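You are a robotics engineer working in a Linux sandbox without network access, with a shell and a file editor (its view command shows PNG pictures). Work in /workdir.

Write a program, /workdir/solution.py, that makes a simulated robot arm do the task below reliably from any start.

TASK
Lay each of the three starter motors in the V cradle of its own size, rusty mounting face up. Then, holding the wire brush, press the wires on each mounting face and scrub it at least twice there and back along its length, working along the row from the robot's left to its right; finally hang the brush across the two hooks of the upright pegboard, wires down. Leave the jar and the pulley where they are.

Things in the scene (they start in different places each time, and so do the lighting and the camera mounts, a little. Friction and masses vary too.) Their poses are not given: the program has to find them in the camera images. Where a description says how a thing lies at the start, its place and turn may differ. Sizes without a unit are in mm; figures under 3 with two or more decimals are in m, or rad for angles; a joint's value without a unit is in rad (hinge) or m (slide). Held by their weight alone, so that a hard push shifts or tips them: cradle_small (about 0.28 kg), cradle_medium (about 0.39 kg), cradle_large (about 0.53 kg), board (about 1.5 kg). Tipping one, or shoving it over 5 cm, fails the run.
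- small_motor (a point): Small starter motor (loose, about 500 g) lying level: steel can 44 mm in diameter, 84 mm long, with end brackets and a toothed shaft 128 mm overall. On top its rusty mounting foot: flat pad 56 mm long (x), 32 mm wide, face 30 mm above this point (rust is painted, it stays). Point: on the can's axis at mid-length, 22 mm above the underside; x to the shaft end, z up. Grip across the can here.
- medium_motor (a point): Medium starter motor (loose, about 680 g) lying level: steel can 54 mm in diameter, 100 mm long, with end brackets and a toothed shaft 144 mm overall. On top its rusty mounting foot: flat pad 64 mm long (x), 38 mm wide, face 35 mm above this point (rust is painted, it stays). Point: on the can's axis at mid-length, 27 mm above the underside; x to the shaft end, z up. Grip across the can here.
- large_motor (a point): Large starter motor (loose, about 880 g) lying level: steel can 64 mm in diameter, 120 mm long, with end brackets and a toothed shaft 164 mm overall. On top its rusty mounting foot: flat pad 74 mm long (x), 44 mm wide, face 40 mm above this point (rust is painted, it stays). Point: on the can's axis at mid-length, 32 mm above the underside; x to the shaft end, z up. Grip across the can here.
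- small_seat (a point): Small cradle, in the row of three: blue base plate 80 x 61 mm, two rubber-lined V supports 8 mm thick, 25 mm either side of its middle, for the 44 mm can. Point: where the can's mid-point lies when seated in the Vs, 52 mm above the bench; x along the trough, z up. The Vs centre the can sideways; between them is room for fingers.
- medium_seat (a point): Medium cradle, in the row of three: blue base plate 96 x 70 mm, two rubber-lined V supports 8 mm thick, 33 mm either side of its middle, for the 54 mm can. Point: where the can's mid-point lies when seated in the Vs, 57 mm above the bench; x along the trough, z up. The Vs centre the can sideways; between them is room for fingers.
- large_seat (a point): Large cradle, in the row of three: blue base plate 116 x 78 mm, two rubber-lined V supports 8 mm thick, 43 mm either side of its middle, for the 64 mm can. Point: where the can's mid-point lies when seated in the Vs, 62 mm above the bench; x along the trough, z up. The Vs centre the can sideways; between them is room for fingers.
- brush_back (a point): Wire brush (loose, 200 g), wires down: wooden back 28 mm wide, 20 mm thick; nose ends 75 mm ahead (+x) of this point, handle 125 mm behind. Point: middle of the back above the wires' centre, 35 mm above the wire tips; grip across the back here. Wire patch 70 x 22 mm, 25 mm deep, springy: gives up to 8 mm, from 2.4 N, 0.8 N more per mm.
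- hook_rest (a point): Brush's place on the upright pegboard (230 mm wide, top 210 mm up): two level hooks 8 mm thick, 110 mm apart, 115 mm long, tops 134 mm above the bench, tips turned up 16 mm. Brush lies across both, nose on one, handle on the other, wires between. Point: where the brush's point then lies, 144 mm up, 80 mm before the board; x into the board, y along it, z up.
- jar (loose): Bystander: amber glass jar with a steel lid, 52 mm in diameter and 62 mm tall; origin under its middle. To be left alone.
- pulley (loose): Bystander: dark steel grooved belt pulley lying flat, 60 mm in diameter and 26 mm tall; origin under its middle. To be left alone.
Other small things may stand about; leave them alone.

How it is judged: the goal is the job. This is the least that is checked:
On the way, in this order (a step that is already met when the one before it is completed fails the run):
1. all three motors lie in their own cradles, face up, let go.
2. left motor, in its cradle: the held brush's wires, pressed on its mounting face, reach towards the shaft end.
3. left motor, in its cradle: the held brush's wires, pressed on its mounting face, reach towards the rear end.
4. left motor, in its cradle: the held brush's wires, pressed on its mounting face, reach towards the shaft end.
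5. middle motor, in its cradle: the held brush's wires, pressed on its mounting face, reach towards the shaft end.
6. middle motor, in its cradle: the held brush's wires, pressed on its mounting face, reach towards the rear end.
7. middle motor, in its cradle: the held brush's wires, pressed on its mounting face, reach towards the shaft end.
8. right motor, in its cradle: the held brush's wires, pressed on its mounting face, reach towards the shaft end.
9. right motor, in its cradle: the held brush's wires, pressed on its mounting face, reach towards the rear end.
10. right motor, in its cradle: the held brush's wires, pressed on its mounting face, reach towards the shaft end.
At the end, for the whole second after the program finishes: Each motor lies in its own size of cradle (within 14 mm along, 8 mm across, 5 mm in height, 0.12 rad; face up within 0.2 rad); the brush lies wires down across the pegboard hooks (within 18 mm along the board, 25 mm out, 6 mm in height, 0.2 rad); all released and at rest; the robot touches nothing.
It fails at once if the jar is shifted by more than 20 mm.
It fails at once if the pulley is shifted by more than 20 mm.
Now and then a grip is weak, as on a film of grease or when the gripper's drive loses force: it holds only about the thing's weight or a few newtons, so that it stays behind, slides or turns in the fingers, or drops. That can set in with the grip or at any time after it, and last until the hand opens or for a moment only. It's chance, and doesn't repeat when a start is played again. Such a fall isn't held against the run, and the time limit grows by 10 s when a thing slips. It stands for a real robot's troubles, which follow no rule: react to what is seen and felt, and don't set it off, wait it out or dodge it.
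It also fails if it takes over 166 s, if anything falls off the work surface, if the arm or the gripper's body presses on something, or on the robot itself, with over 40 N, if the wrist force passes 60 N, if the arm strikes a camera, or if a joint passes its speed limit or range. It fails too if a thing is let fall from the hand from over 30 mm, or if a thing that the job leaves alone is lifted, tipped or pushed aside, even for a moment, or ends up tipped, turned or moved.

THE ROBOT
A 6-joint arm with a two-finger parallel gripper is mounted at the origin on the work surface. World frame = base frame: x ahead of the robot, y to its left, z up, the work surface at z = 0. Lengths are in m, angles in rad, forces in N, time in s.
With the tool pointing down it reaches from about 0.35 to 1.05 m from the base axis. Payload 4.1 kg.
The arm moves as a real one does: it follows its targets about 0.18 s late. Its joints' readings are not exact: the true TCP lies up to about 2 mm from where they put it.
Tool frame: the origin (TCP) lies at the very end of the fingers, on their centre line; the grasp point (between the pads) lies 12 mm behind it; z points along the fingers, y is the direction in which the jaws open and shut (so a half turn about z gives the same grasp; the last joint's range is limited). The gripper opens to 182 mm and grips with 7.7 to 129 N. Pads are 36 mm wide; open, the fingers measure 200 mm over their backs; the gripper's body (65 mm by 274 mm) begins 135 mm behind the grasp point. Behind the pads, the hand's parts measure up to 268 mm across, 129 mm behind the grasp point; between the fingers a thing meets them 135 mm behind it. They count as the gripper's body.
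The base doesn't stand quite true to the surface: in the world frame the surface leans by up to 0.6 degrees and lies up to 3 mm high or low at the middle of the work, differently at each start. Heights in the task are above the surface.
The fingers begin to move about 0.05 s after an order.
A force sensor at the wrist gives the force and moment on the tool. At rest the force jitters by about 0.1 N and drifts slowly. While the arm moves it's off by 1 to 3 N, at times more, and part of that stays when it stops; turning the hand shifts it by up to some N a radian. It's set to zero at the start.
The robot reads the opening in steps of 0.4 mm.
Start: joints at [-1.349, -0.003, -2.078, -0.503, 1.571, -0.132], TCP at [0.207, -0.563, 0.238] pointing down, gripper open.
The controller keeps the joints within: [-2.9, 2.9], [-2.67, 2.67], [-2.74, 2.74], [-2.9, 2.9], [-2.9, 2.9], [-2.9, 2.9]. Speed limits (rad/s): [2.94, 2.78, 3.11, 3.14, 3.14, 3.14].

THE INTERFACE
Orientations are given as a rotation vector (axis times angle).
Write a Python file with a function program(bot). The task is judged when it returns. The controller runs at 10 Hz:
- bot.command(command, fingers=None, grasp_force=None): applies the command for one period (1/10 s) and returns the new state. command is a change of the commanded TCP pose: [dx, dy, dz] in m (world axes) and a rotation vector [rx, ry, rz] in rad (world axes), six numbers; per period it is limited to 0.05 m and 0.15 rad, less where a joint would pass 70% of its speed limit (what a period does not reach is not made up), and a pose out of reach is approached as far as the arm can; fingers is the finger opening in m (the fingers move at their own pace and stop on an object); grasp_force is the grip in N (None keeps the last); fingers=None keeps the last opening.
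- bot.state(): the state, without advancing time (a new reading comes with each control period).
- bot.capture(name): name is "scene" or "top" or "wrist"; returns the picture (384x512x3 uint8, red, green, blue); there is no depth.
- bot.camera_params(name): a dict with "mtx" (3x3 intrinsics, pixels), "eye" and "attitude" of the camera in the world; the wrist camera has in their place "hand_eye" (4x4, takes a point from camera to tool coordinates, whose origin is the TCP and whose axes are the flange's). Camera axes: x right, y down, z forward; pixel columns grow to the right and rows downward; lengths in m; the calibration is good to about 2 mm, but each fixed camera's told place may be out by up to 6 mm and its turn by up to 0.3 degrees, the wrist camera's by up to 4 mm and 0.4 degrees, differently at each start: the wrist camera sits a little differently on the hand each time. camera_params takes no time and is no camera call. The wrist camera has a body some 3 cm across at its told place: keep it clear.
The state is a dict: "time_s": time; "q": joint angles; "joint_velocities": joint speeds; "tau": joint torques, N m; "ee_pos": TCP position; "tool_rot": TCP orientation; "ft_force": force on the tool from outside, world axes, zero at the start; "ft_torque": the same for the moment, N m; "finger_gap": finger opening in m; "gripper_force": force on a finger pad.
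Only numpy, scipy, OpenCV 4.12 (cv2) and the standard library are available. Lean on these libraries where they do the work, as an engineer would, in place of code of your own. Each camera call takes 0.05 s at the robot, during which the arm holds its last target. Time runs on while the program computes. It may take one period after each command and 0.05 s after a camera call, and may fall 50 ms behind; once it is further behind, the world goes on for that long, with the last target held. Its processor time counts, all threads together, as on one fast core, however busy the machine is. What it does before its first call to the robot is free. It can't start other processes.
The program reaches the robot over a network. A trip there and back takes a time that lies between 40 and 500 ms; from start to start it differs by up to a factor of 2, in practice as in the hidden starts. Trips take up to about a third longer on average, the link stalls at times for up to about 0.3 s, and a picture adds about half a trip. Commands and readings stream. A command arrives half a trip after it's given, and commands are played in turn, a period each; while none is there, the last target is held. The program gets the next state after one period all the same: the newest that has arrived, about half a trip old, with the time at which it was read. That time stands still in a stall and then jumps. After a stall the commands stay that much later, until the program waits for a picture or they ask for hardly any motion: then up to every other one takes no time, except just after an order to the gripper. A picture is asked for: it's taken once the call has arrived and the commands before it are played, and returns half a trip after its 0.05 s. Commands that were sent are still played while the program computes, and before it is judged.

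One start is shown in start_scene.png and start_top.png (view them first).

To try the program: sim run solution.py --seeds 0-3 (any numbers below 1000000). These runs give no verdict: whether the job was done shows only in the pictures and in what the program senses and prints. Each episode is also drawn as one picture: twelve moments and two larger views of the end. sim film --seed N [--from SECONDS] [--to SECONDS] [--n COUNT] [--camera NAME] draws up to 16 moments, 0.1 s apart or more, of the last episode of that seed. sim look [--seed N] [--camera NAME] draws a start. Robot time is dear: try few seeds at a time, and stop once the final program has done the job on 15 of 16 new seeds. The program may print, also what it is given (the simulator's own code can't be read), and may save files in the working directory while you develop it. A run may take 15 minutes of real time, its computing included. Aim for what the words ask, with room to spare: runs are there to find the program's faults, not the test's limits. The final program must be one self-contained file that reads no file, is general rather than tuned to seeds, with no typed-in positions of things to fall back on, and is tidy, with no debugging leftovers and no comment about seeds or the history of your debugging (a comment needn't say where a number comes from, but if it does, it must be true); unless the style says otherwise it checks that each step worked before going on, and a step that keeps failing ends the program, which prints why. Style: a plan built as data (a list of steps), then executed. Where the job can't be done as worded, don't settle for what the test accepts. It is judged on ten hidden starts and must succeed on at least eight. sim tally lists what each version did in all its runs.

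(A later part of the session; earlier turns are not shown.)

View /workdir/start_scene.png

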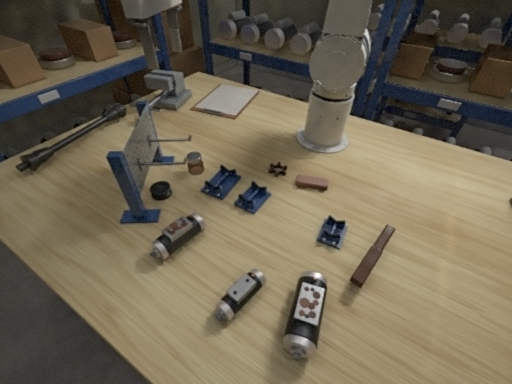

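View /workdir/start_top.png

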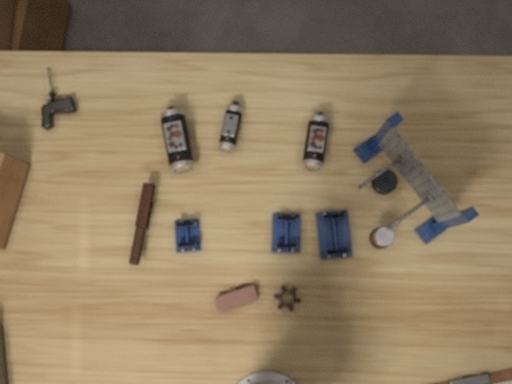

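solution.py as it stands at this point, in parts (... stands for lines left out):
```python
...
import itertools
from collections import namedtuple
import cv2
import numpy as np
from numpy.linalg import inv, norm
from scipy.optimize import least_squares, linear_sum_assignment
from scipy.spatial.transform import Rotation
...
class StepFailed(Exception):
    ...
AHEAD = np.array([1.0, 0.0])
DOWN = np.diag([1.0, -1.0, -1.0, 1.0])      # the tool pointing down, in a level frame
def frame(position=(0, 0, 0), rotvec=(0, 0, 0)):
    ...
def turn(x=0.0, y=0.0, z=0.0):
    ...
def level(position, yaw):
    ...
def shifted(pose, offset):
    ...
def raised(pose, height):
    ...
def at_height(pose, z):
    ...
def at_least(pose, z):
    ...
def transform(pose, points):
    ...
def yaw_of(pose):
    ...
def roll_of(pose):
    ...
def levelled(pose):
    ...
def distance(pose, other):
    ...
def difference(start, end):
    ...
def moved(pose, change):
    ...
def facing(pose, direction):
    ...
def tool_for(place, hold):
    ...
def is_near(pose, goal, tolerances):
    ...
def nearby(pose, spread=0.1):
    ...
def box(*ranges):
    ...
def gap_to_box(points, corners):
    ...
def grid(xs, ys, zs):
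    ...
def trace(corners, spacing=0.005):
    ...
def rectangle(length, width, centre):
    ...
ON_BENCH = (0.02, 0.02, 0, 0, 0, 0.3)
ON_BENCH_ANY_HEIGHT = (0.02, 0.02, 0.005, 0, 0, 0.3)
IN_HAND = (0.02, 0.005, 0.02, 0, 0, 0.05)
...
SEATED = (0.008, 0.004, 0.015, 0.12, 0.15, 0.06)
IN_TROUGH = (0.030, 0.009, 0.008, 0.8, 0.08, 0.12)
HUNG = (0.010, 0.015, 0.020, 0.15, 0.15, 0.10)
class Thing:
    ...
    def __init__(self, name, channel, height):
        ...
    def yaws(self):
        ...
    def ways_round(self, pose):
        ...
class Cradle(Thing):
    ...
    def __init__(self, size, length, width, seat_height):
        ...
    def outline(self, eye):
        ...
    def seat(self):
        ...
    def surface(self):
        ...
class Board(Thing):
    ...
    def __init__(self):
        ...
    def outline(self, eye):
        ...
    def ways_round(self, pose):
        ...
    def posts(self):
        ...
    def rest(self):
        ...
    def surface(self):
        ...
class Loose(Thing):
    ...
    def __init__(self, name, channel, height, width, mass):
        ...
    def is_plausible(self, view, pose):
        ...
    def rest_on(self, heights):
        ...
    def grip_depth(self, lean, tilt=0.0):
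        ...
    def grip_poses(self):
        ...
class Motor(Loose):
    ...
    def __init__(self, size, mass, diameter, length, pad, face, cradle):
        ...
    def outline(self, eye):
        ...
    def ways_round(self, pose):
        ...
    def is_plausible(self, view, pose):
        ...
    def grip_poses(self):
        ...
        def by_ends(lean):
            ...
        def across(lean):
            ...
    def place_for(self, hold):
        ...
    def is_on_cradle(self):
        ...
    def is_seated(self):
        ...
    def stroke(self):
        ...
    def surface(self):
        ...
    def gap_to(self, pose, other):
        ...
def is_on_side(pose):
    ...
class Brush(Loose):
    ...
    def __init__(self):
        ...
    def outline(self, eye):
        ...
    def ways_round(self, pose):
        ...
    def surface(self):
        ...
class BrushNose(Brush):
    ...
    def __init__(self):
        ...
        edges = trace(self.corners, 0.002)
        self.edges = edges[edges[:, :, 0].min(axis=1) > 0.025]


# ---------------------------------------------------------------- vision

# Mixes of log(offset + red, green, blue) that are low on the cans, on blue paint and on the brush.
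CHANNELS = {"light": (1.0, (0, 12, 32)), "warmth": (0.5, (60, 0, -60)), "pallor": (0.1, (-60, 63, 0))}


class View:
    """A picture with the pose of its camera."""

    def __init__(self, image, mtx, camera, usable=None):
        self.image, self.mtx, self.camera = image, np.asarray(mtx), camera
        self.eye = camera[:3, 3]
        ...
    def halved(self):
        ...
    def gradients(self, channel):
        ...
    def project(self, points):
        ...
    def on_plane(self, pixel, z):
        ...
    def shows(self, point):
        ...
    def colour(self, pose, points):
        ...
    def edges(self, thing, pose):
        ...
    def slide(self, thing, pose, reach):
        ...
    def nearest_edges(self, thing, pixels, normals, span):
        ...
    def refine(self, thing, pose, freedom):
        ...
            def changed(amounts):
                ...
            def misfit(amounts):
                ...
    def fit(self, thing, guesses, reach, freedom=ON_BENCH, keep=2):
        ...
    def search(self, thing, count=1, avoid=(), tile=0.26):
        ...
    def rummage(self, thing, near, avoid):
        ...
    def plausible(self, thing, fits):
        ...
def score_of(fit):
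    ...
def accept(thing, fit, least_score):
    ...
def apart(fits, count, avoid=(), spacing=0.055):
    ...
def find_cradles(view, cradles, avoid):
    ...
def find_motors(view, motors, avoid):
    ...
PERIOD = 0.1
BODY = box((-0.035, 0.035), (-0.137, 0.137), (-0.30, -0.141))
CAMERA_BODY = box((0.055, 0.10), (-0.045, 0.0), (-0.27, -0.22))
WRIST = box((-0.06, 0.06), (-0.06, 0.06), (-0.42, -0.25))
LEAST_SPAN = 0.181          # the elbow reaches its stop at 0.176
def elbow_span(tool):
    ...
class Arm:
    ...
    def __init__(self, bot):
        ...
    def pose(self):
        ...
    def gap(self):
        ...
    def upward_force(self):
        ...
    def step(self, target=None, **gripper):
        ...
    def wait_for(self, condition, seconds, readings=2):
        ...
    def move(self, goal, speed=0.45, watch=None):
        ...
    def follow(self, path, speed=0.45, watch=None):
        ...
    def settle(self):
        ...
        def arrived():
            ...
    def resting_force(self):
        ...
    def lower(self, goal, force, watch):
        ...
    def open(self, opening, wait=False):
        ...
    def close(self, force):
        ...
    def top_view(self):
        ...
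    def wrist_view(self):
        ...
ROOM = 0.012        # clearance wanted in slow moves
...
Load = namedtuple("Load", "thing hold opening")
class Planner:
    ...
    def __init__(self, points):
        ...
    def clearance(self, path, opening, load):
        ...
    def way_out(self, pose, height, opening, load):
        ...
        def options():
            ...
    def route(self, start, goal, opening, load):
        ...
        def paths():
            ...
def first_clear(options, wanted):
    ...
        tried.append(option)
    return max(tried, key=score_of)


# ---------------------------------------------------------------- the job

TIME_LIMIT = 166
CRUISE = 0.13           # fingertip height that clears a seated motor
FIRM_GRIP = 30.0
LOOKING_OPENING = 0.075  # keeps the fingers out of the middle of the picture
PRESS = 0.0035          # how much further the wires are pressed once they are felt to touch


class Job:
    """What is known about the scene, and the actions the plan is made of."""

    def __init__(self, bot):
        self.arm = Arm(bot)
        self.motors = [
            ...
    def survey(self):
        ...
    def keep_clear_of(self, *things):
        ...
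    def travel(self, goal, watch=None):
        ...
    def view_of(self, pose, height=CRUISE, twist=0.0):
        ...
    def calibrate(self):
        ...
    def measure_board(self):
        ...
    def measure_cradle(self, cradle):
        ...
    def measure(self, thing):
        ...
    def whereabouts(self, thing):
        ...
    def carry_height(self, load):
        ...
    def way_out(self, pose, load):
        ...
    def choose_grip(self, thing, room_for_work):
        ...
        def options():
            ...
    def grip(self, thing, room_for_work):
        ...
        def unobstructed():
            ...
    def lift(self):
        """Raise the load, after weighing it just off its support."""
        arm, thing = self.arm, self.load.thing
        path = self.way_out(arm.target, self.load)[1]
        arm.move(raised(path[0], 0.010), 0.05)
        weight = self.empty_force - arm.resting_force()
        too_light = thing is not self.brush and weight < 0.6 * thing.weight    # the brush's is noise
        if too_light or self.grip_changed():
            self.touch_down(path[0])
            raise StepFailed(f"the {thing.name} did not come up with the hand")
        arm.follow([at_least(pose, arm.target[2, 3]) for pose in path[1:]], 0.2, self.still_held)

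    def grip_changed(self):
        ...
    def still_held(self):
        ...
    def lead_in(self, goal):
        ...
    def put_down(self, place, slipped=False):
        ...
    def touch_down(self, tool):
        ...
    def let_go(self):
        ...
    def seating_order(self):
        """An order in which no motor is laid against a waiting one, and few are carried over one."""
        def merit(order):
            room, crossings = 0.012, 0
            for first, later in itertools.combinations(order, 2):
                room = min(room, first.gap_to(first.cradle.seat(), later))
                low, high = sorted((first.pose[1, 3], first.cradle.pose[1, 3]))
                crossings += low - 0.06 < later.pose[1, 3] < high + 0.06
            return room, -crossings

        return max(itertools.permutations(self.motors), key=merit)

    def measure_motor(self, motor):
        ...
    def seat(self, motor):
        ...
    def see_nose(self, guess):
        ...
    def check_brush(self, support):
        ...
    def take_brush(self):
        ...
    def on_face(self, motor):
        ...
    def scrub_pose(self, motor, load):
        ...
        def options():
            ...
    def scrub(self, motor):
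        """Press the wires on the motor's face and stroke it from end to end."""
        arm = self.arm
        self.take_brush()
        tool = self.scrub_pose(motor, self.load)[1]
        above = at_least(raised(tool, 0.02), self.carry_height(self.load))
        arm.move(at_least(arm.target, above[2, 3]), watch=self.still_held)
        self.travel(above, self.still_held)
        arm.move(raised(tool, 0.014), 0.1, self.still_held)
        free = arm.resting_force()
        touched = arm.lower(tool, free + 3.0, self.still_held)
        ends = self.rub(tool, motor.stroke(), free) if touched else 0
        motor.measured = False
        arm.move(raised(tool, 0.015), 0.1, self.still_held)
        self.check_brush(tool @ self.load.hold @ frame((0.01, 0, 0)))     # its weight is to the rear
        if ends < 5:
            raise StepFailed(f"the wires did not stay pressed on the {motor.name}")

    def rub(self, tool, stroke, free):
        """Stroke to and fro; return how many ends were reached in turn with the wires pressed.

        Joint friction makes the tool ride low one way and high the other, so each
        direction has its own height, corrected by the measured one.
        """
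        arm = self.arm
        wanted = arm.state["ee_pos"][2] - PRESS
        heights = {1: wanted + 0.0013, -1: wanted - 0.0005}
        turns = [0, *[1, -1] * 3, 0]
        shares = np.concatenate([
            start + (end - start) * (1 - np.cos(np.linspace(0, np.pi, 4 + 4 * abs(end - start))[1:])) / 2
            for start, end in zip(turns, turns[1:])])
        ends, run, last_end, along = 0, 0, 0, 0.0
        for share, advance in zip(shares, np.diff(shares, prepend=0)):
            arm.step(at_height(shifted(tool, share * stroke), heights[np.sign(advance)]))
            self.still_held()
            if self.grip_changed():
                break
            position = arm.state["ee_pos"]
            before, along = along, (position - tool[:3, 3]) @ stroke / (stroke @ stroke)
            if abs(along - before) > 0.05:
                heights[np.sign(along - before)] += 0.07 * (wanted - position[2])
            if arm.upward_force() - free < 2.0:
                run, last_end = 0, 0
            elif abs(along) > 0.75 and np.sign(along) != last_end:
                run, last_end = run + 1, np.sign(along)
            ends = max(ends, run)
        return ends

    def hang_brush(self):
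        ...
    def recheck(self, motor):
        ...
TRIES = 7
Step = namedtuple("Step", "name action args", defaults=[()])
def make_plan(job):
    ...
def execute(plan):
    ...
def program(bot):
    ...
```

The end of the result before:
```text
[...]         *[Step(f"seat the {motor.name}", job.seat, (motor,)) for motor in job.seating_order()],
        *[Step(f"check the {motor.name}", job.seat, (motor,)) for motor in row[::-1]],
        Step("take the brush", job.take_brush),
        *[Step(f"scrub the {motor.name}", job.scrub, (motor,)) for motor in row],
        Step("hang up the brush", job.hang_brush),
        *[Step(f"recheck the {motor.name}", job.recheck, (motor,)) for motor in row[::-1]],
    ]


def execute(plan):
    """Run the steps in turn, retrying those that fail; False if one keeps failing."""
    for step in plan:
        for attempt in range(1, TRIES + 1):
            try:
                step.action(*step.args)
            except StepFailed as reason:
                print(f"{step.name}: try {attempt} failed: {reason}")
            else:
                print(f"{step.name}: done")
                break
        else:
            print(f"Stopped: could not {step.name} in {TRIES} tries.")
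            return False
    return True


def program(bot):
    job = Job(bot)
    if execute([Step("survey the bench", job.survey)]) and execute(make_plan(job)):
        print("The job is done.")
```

```bash
cd /workdir && cp solution.py dev/before_tidy.py && python3 - <<'E'
s=open('solution.py').read()
def rep(a,b):
    global s
    assert s.count(a)==1,(a,s.count(a))
    s=s.replace(a,b)
rep('''CHANNELS = {"light": (1.0, (0, 12, 32)), "warmth": (0.5, (60, 0, -60)), "pallor": (0.1, (-60, 63, 0))}''',
'''CHANNELS = {"light": (1.0, (0, 12, 32)),
            "warmth": (0.5, (60, 0, -60)),
            "pallor": (0.1, (-60, 63, 0))}''')
rep('''        too_light = thing is not self.brush and weight < 0.6 * thing.weight    # the brush's is noise
        if too_light or self.grip_changed():''',
'''        weighable = thing is not self.brush     # it is lighter than the sensor's error
        if (weighable and weight < 0.6 * thing.weight) or self.grip_changed():''')
rep('''"""An order in which no motor is laid against a waiting one, and few are carried over one."""''',
'''"""An order in which no motor is laid against a waiting one, and few pass over one."""''')
rep('''        self.check_brush(tool @ self.load.hold @ frame((0.01, 0, 0)))     # its weight is to the rear
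''','''        balanced_on_face = tool @ self.load.hold @ frame((0.01, 0, 0))
        self.check_brush(balanced_on_face)
''')
rep('''        turns = [0, *[1, -1] * 3, 0]
        shares = np.concatenate([
            start + (end - start) * (1 - np.cos(np.linspace(0, np.pi, 4 + 4 * abs(end - start))[1:])) / 2
            for start, end in zip(turns, turns[1:])])
''','''        turns, shares = [0, *[1, -1] * 3, 0], []
        for start, end in zip(turns, turns[1:]):
            phases = np.linspace(0, np.pi, 4 + 4 * abs(end - start))[1:]
            shares.extend(start + (end - start) * (1 - np.cos(phases)) / 2)
''')
rep('''CRUISE = 0.13           # fingertip height that clears a seated motor
FIRM_GRIP = 30.0
LOOKING_OPENING = 0.075  # keeps the fingers out of the middle of the picture
PRESS = 0.0035          # how much further the wires are pressed once they are felt to touch
''','''FIRM_GRIP = 30.0
CRUISE = 0.13               # fingertip height that clears a seated motor
LOOKING_OPENING = 0.075     # keeps the fingers out of the middle of the picture
PRESS = 0.0035              # how much further the wires are pressed once they are felt to touch
''')
open('solution.py','w').write(s)
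E
awk 'length>100{print FILENAME": "FNR}' solution.py; python3 -m pyflakes solution.py 2>&1 | head; python3 -c "import ast;ast.parse(open('/workdir/solution.py').read())"
time sim run solution.py --seeds 200-203 2>&1 | grep -v ': done$'
```

```text
seed 200: ran (144.28 s, 2.48 s of it while the program computed)
  peaks (forces smoothed over 0.04 s; joint_speed as a share of its limit): {'wrist_N': 25.54, 'joint_speed': 0.45}
  printed:
    scrub the large motor: try 1 failed: the brush moved in the fingers
    The job is done.
seed 201: ran (119.57 s, 2.13 s of it while the program computed)
  peaks (forces smoothed over 0.04 s; joint_speed as a share of its limit): {'wrist_N': 25.51, 'joint_speed': 0.47}
  printed:
    The job is done.
seed 202: ran (120.22 s, 3.15 s of it while the program computed)
  peaks (forces smoothed over 0.04 s; joint_speed as a share of its limit): {'wrist_N': 25.8, 'joint_speed': 0.47}
  printed:
    The job is done.
seed 203: ran (116.1 s, 2.15 s of it while the program computed)
  peaks (forces smoothed over 0.04 s; joint_speed as a share of its limit): {'wrist_N': 22.6, 'joint_speed': 0.47}
  printed:
    The job is done.
seed 200 drawn, picture: /workdir/pics/film_27_200.png
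seed 201 drawn, picture: /workdir/pics/film_27_201.png
seed 202 drawn, picture: /workdir/pics/film_27_202.png
seed 203 drawn, picture: /workdir/pics/film_27_203.png
4 run

real	3m11.664s
user	0m0.033s
sys	0m0.011s
```

View /workdir/pics/film_27_200.png

View /workdir/pics/film_27_201.png

View /workdir/pics/film_27_202.png

View /workdir/pics/film_27_203.png

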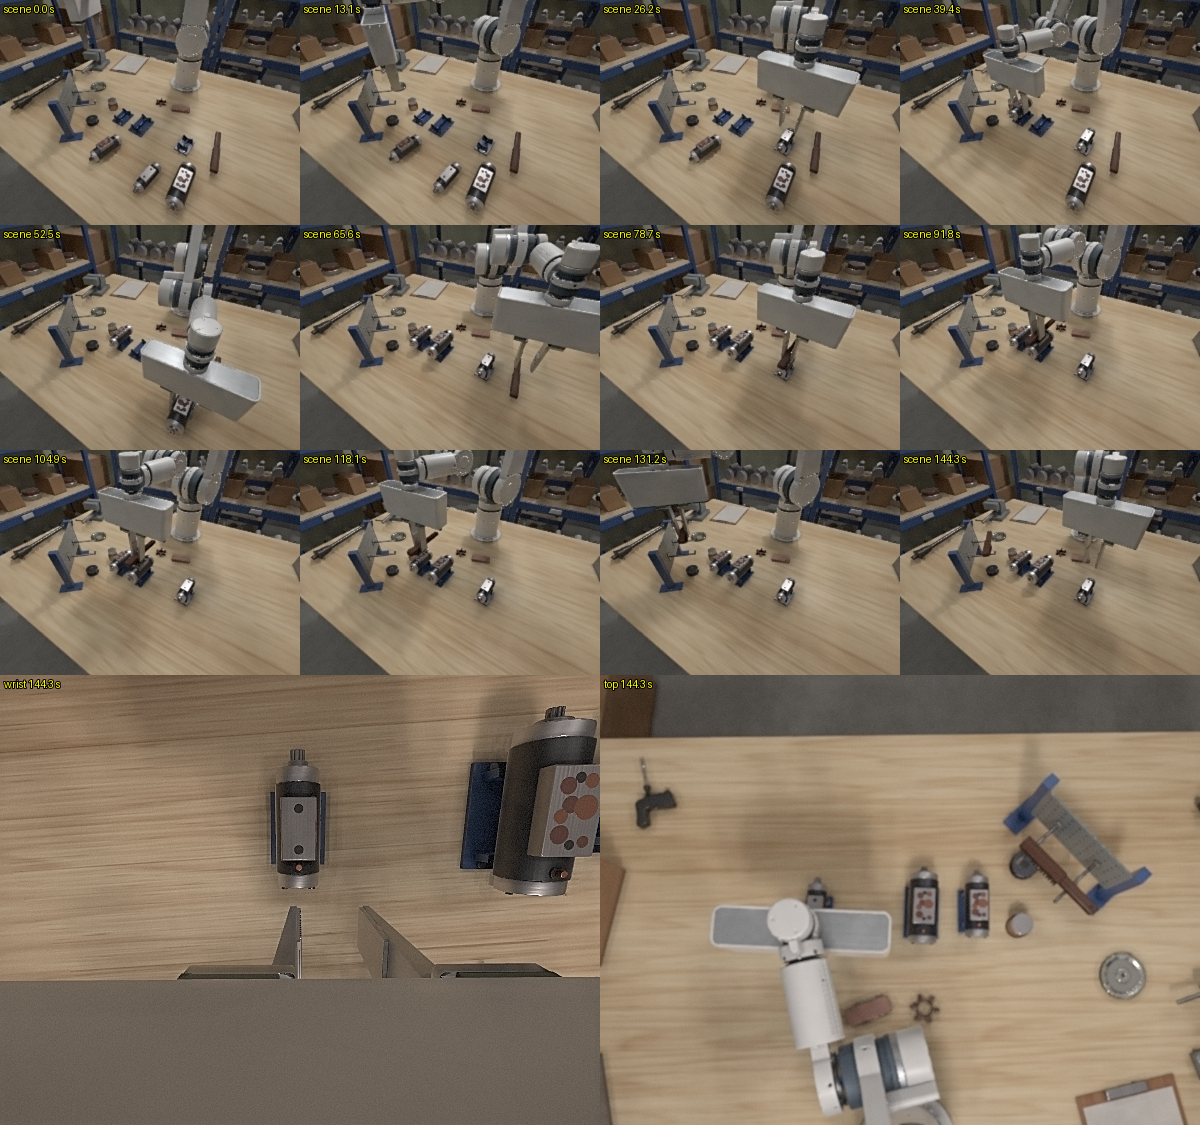

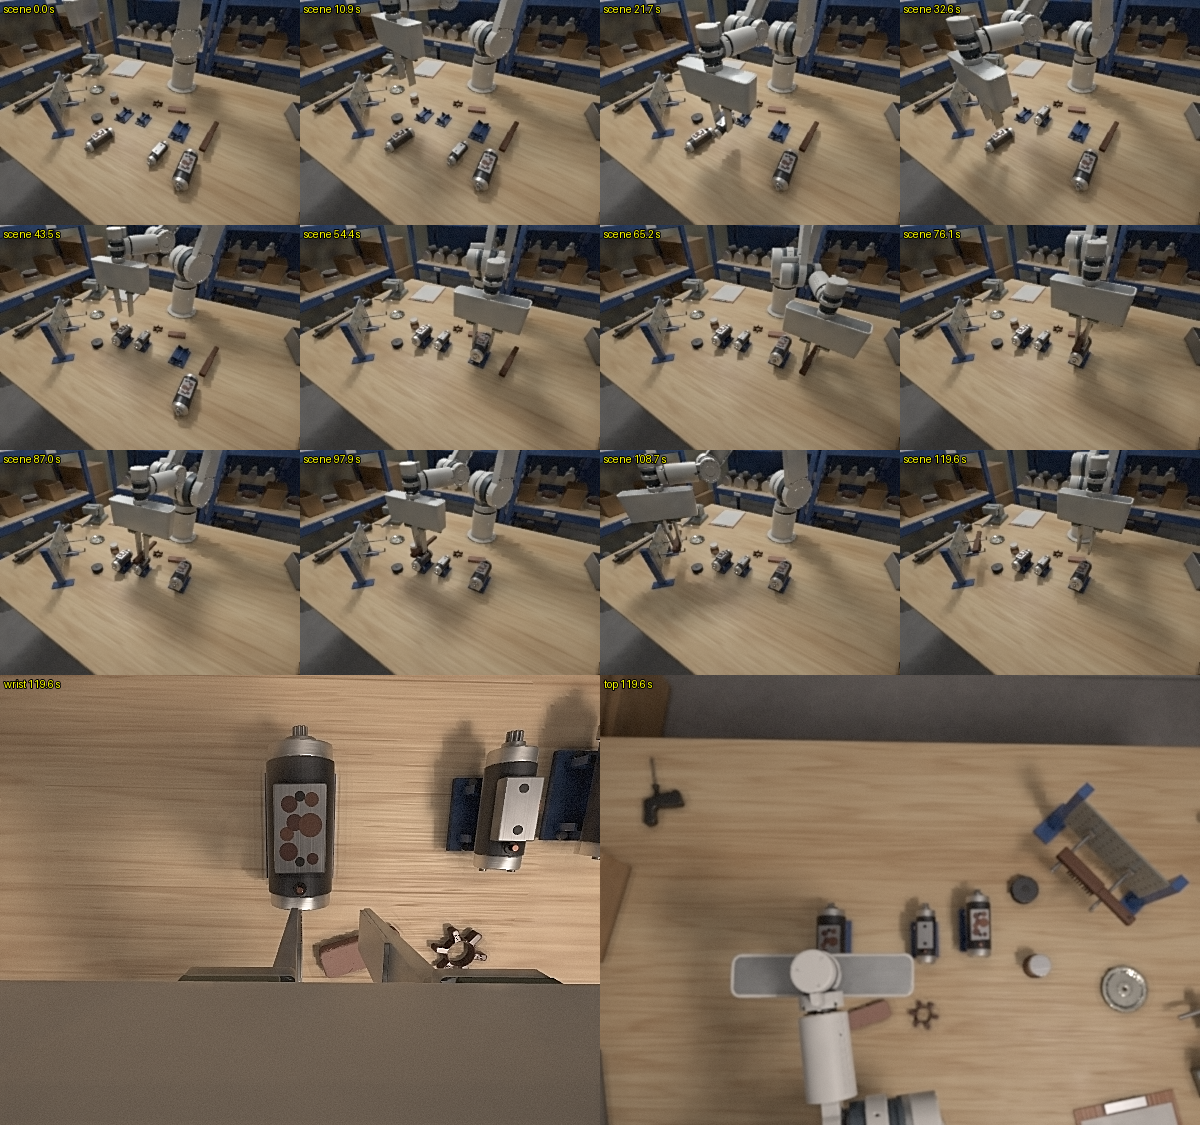

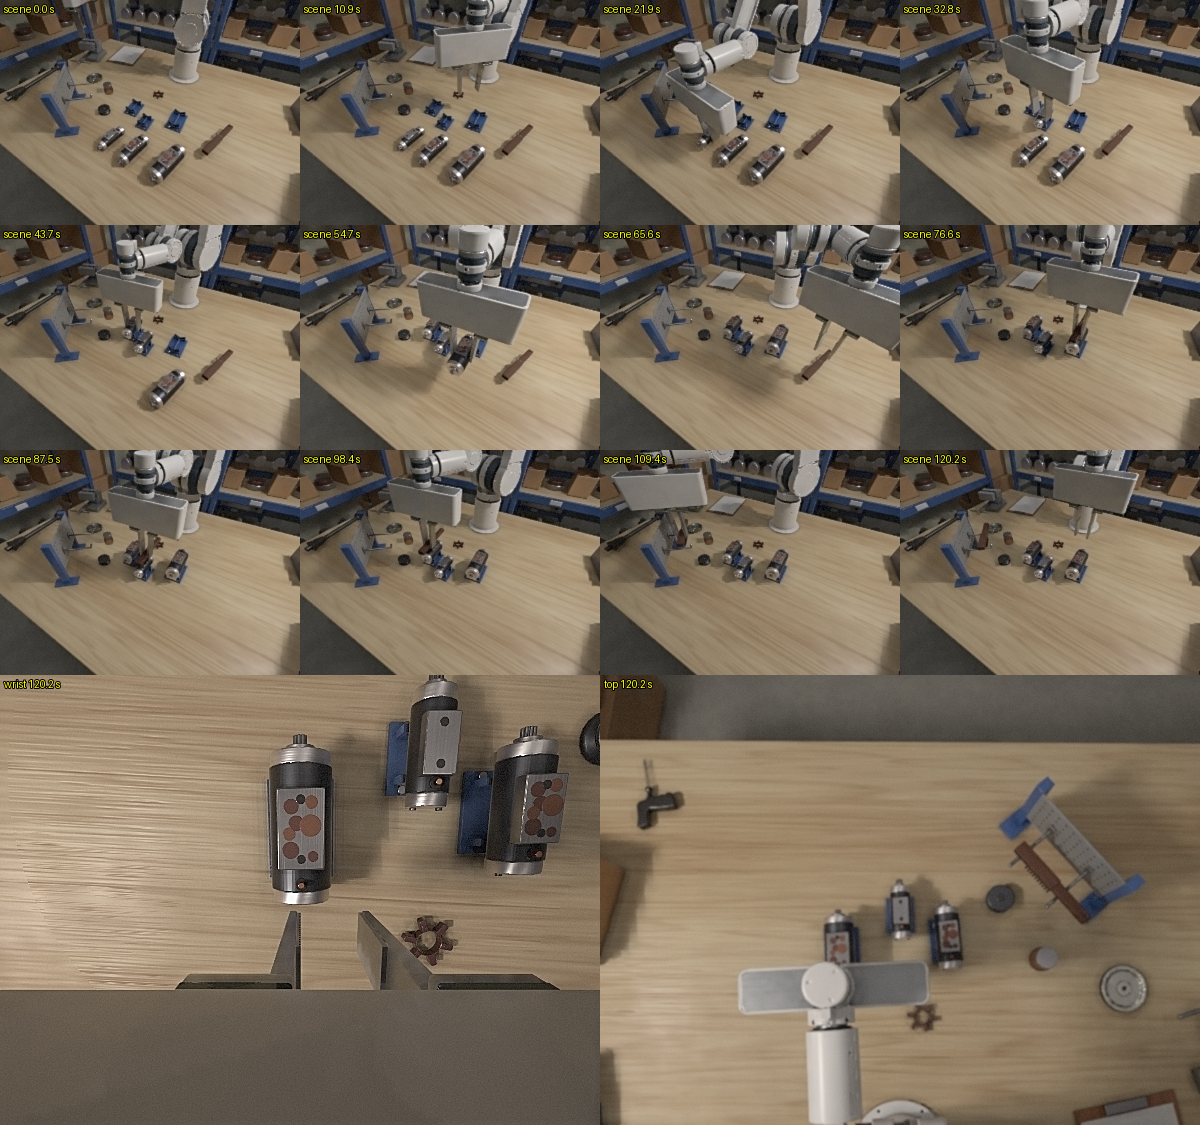

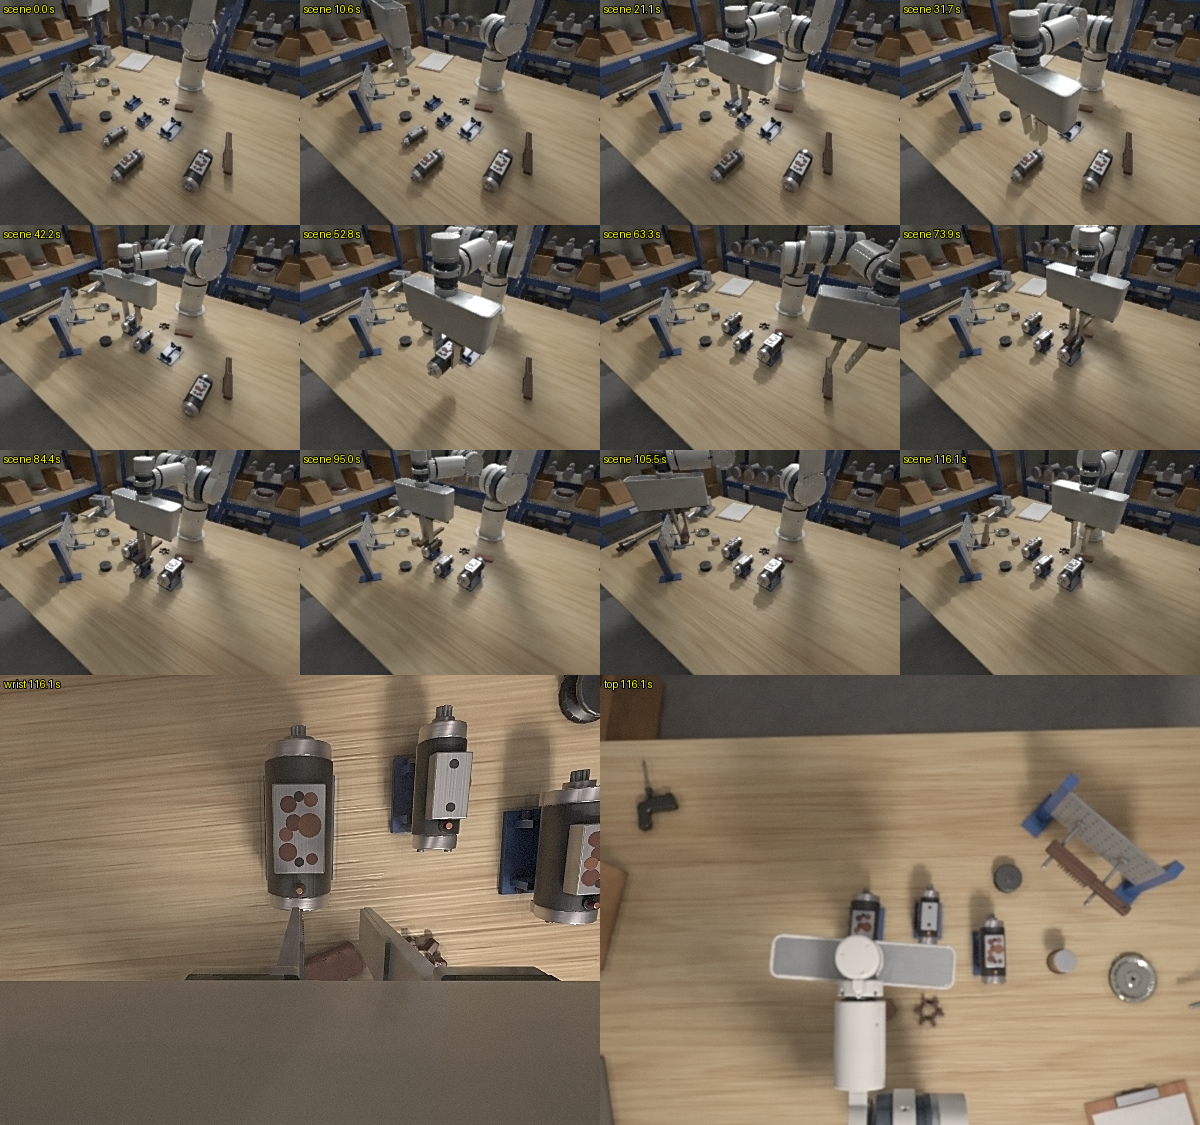

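```bash
cd /workdir && sim film --seed 200 --from 84 --to 106 --n 16 --camera wrist; sim run solution.py --seeds 204-207 2>&1 | grep -v ': done$'
```

```text
picture: /workdir/pics/part_0_200.png
seed 204: ran (116.74 s, 1.96 s of it while the program computed)
  peaks (forces smoothed over 0.04 s; joint_speed as a share of its limit): {'wrist_N': 17.98, 'joint_speed': 0.45}
  printed:
    The job is done.
seed 205: ran (150.54 s, 2.2 s of it while the program computed)
  peaks (forces smoothed over 0.04 s; joint_speed as a share of its limit): {'wrist_N': 21.02, 'joint_speed': 0.46}
  printed:
    seat the large motor: try 1 failed: no firm grip on the large motor (opening 64 mm)
    scrub the medium motor: try 1 failed: the wires did not stay pressed on the medium motor
    scrub the medium motor: try 2 failed: the wires did not stay pressed on the medium motor
    The job is done.
seed 206: ran (112.62 s, 2.12 s of it while the program computed)
  peaks (forces smoothed over 0.04 s; joint_speed as a share of its limit): {'wrist_N': 14.61, 'joint_speed': 0.46}
  printed:
    The job is done.
seed 207: ran (116.87 s, 1.88 s of it while the program computed)
  peaks (forces smoothed over 0.04 s; joint_speed as a share of its limit): {'wrist_N': 25.76, 'joint_speed': 0.46}
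  printed:
    The job is done.
seed 204 drawn, picture: /workdir/pics/film_31_204.png
seed 205 drawn, picture: /workdir/pics/film_31_205.png
seed 206 drawn, picture: /workdir/pics/film_31_206.png
seed 207 drawn, picture: /workdir/pics/film_31_207.png
4 run
```

View /workdir/pics/part_0_200.png

View /workdir/pics/film_31_205.png

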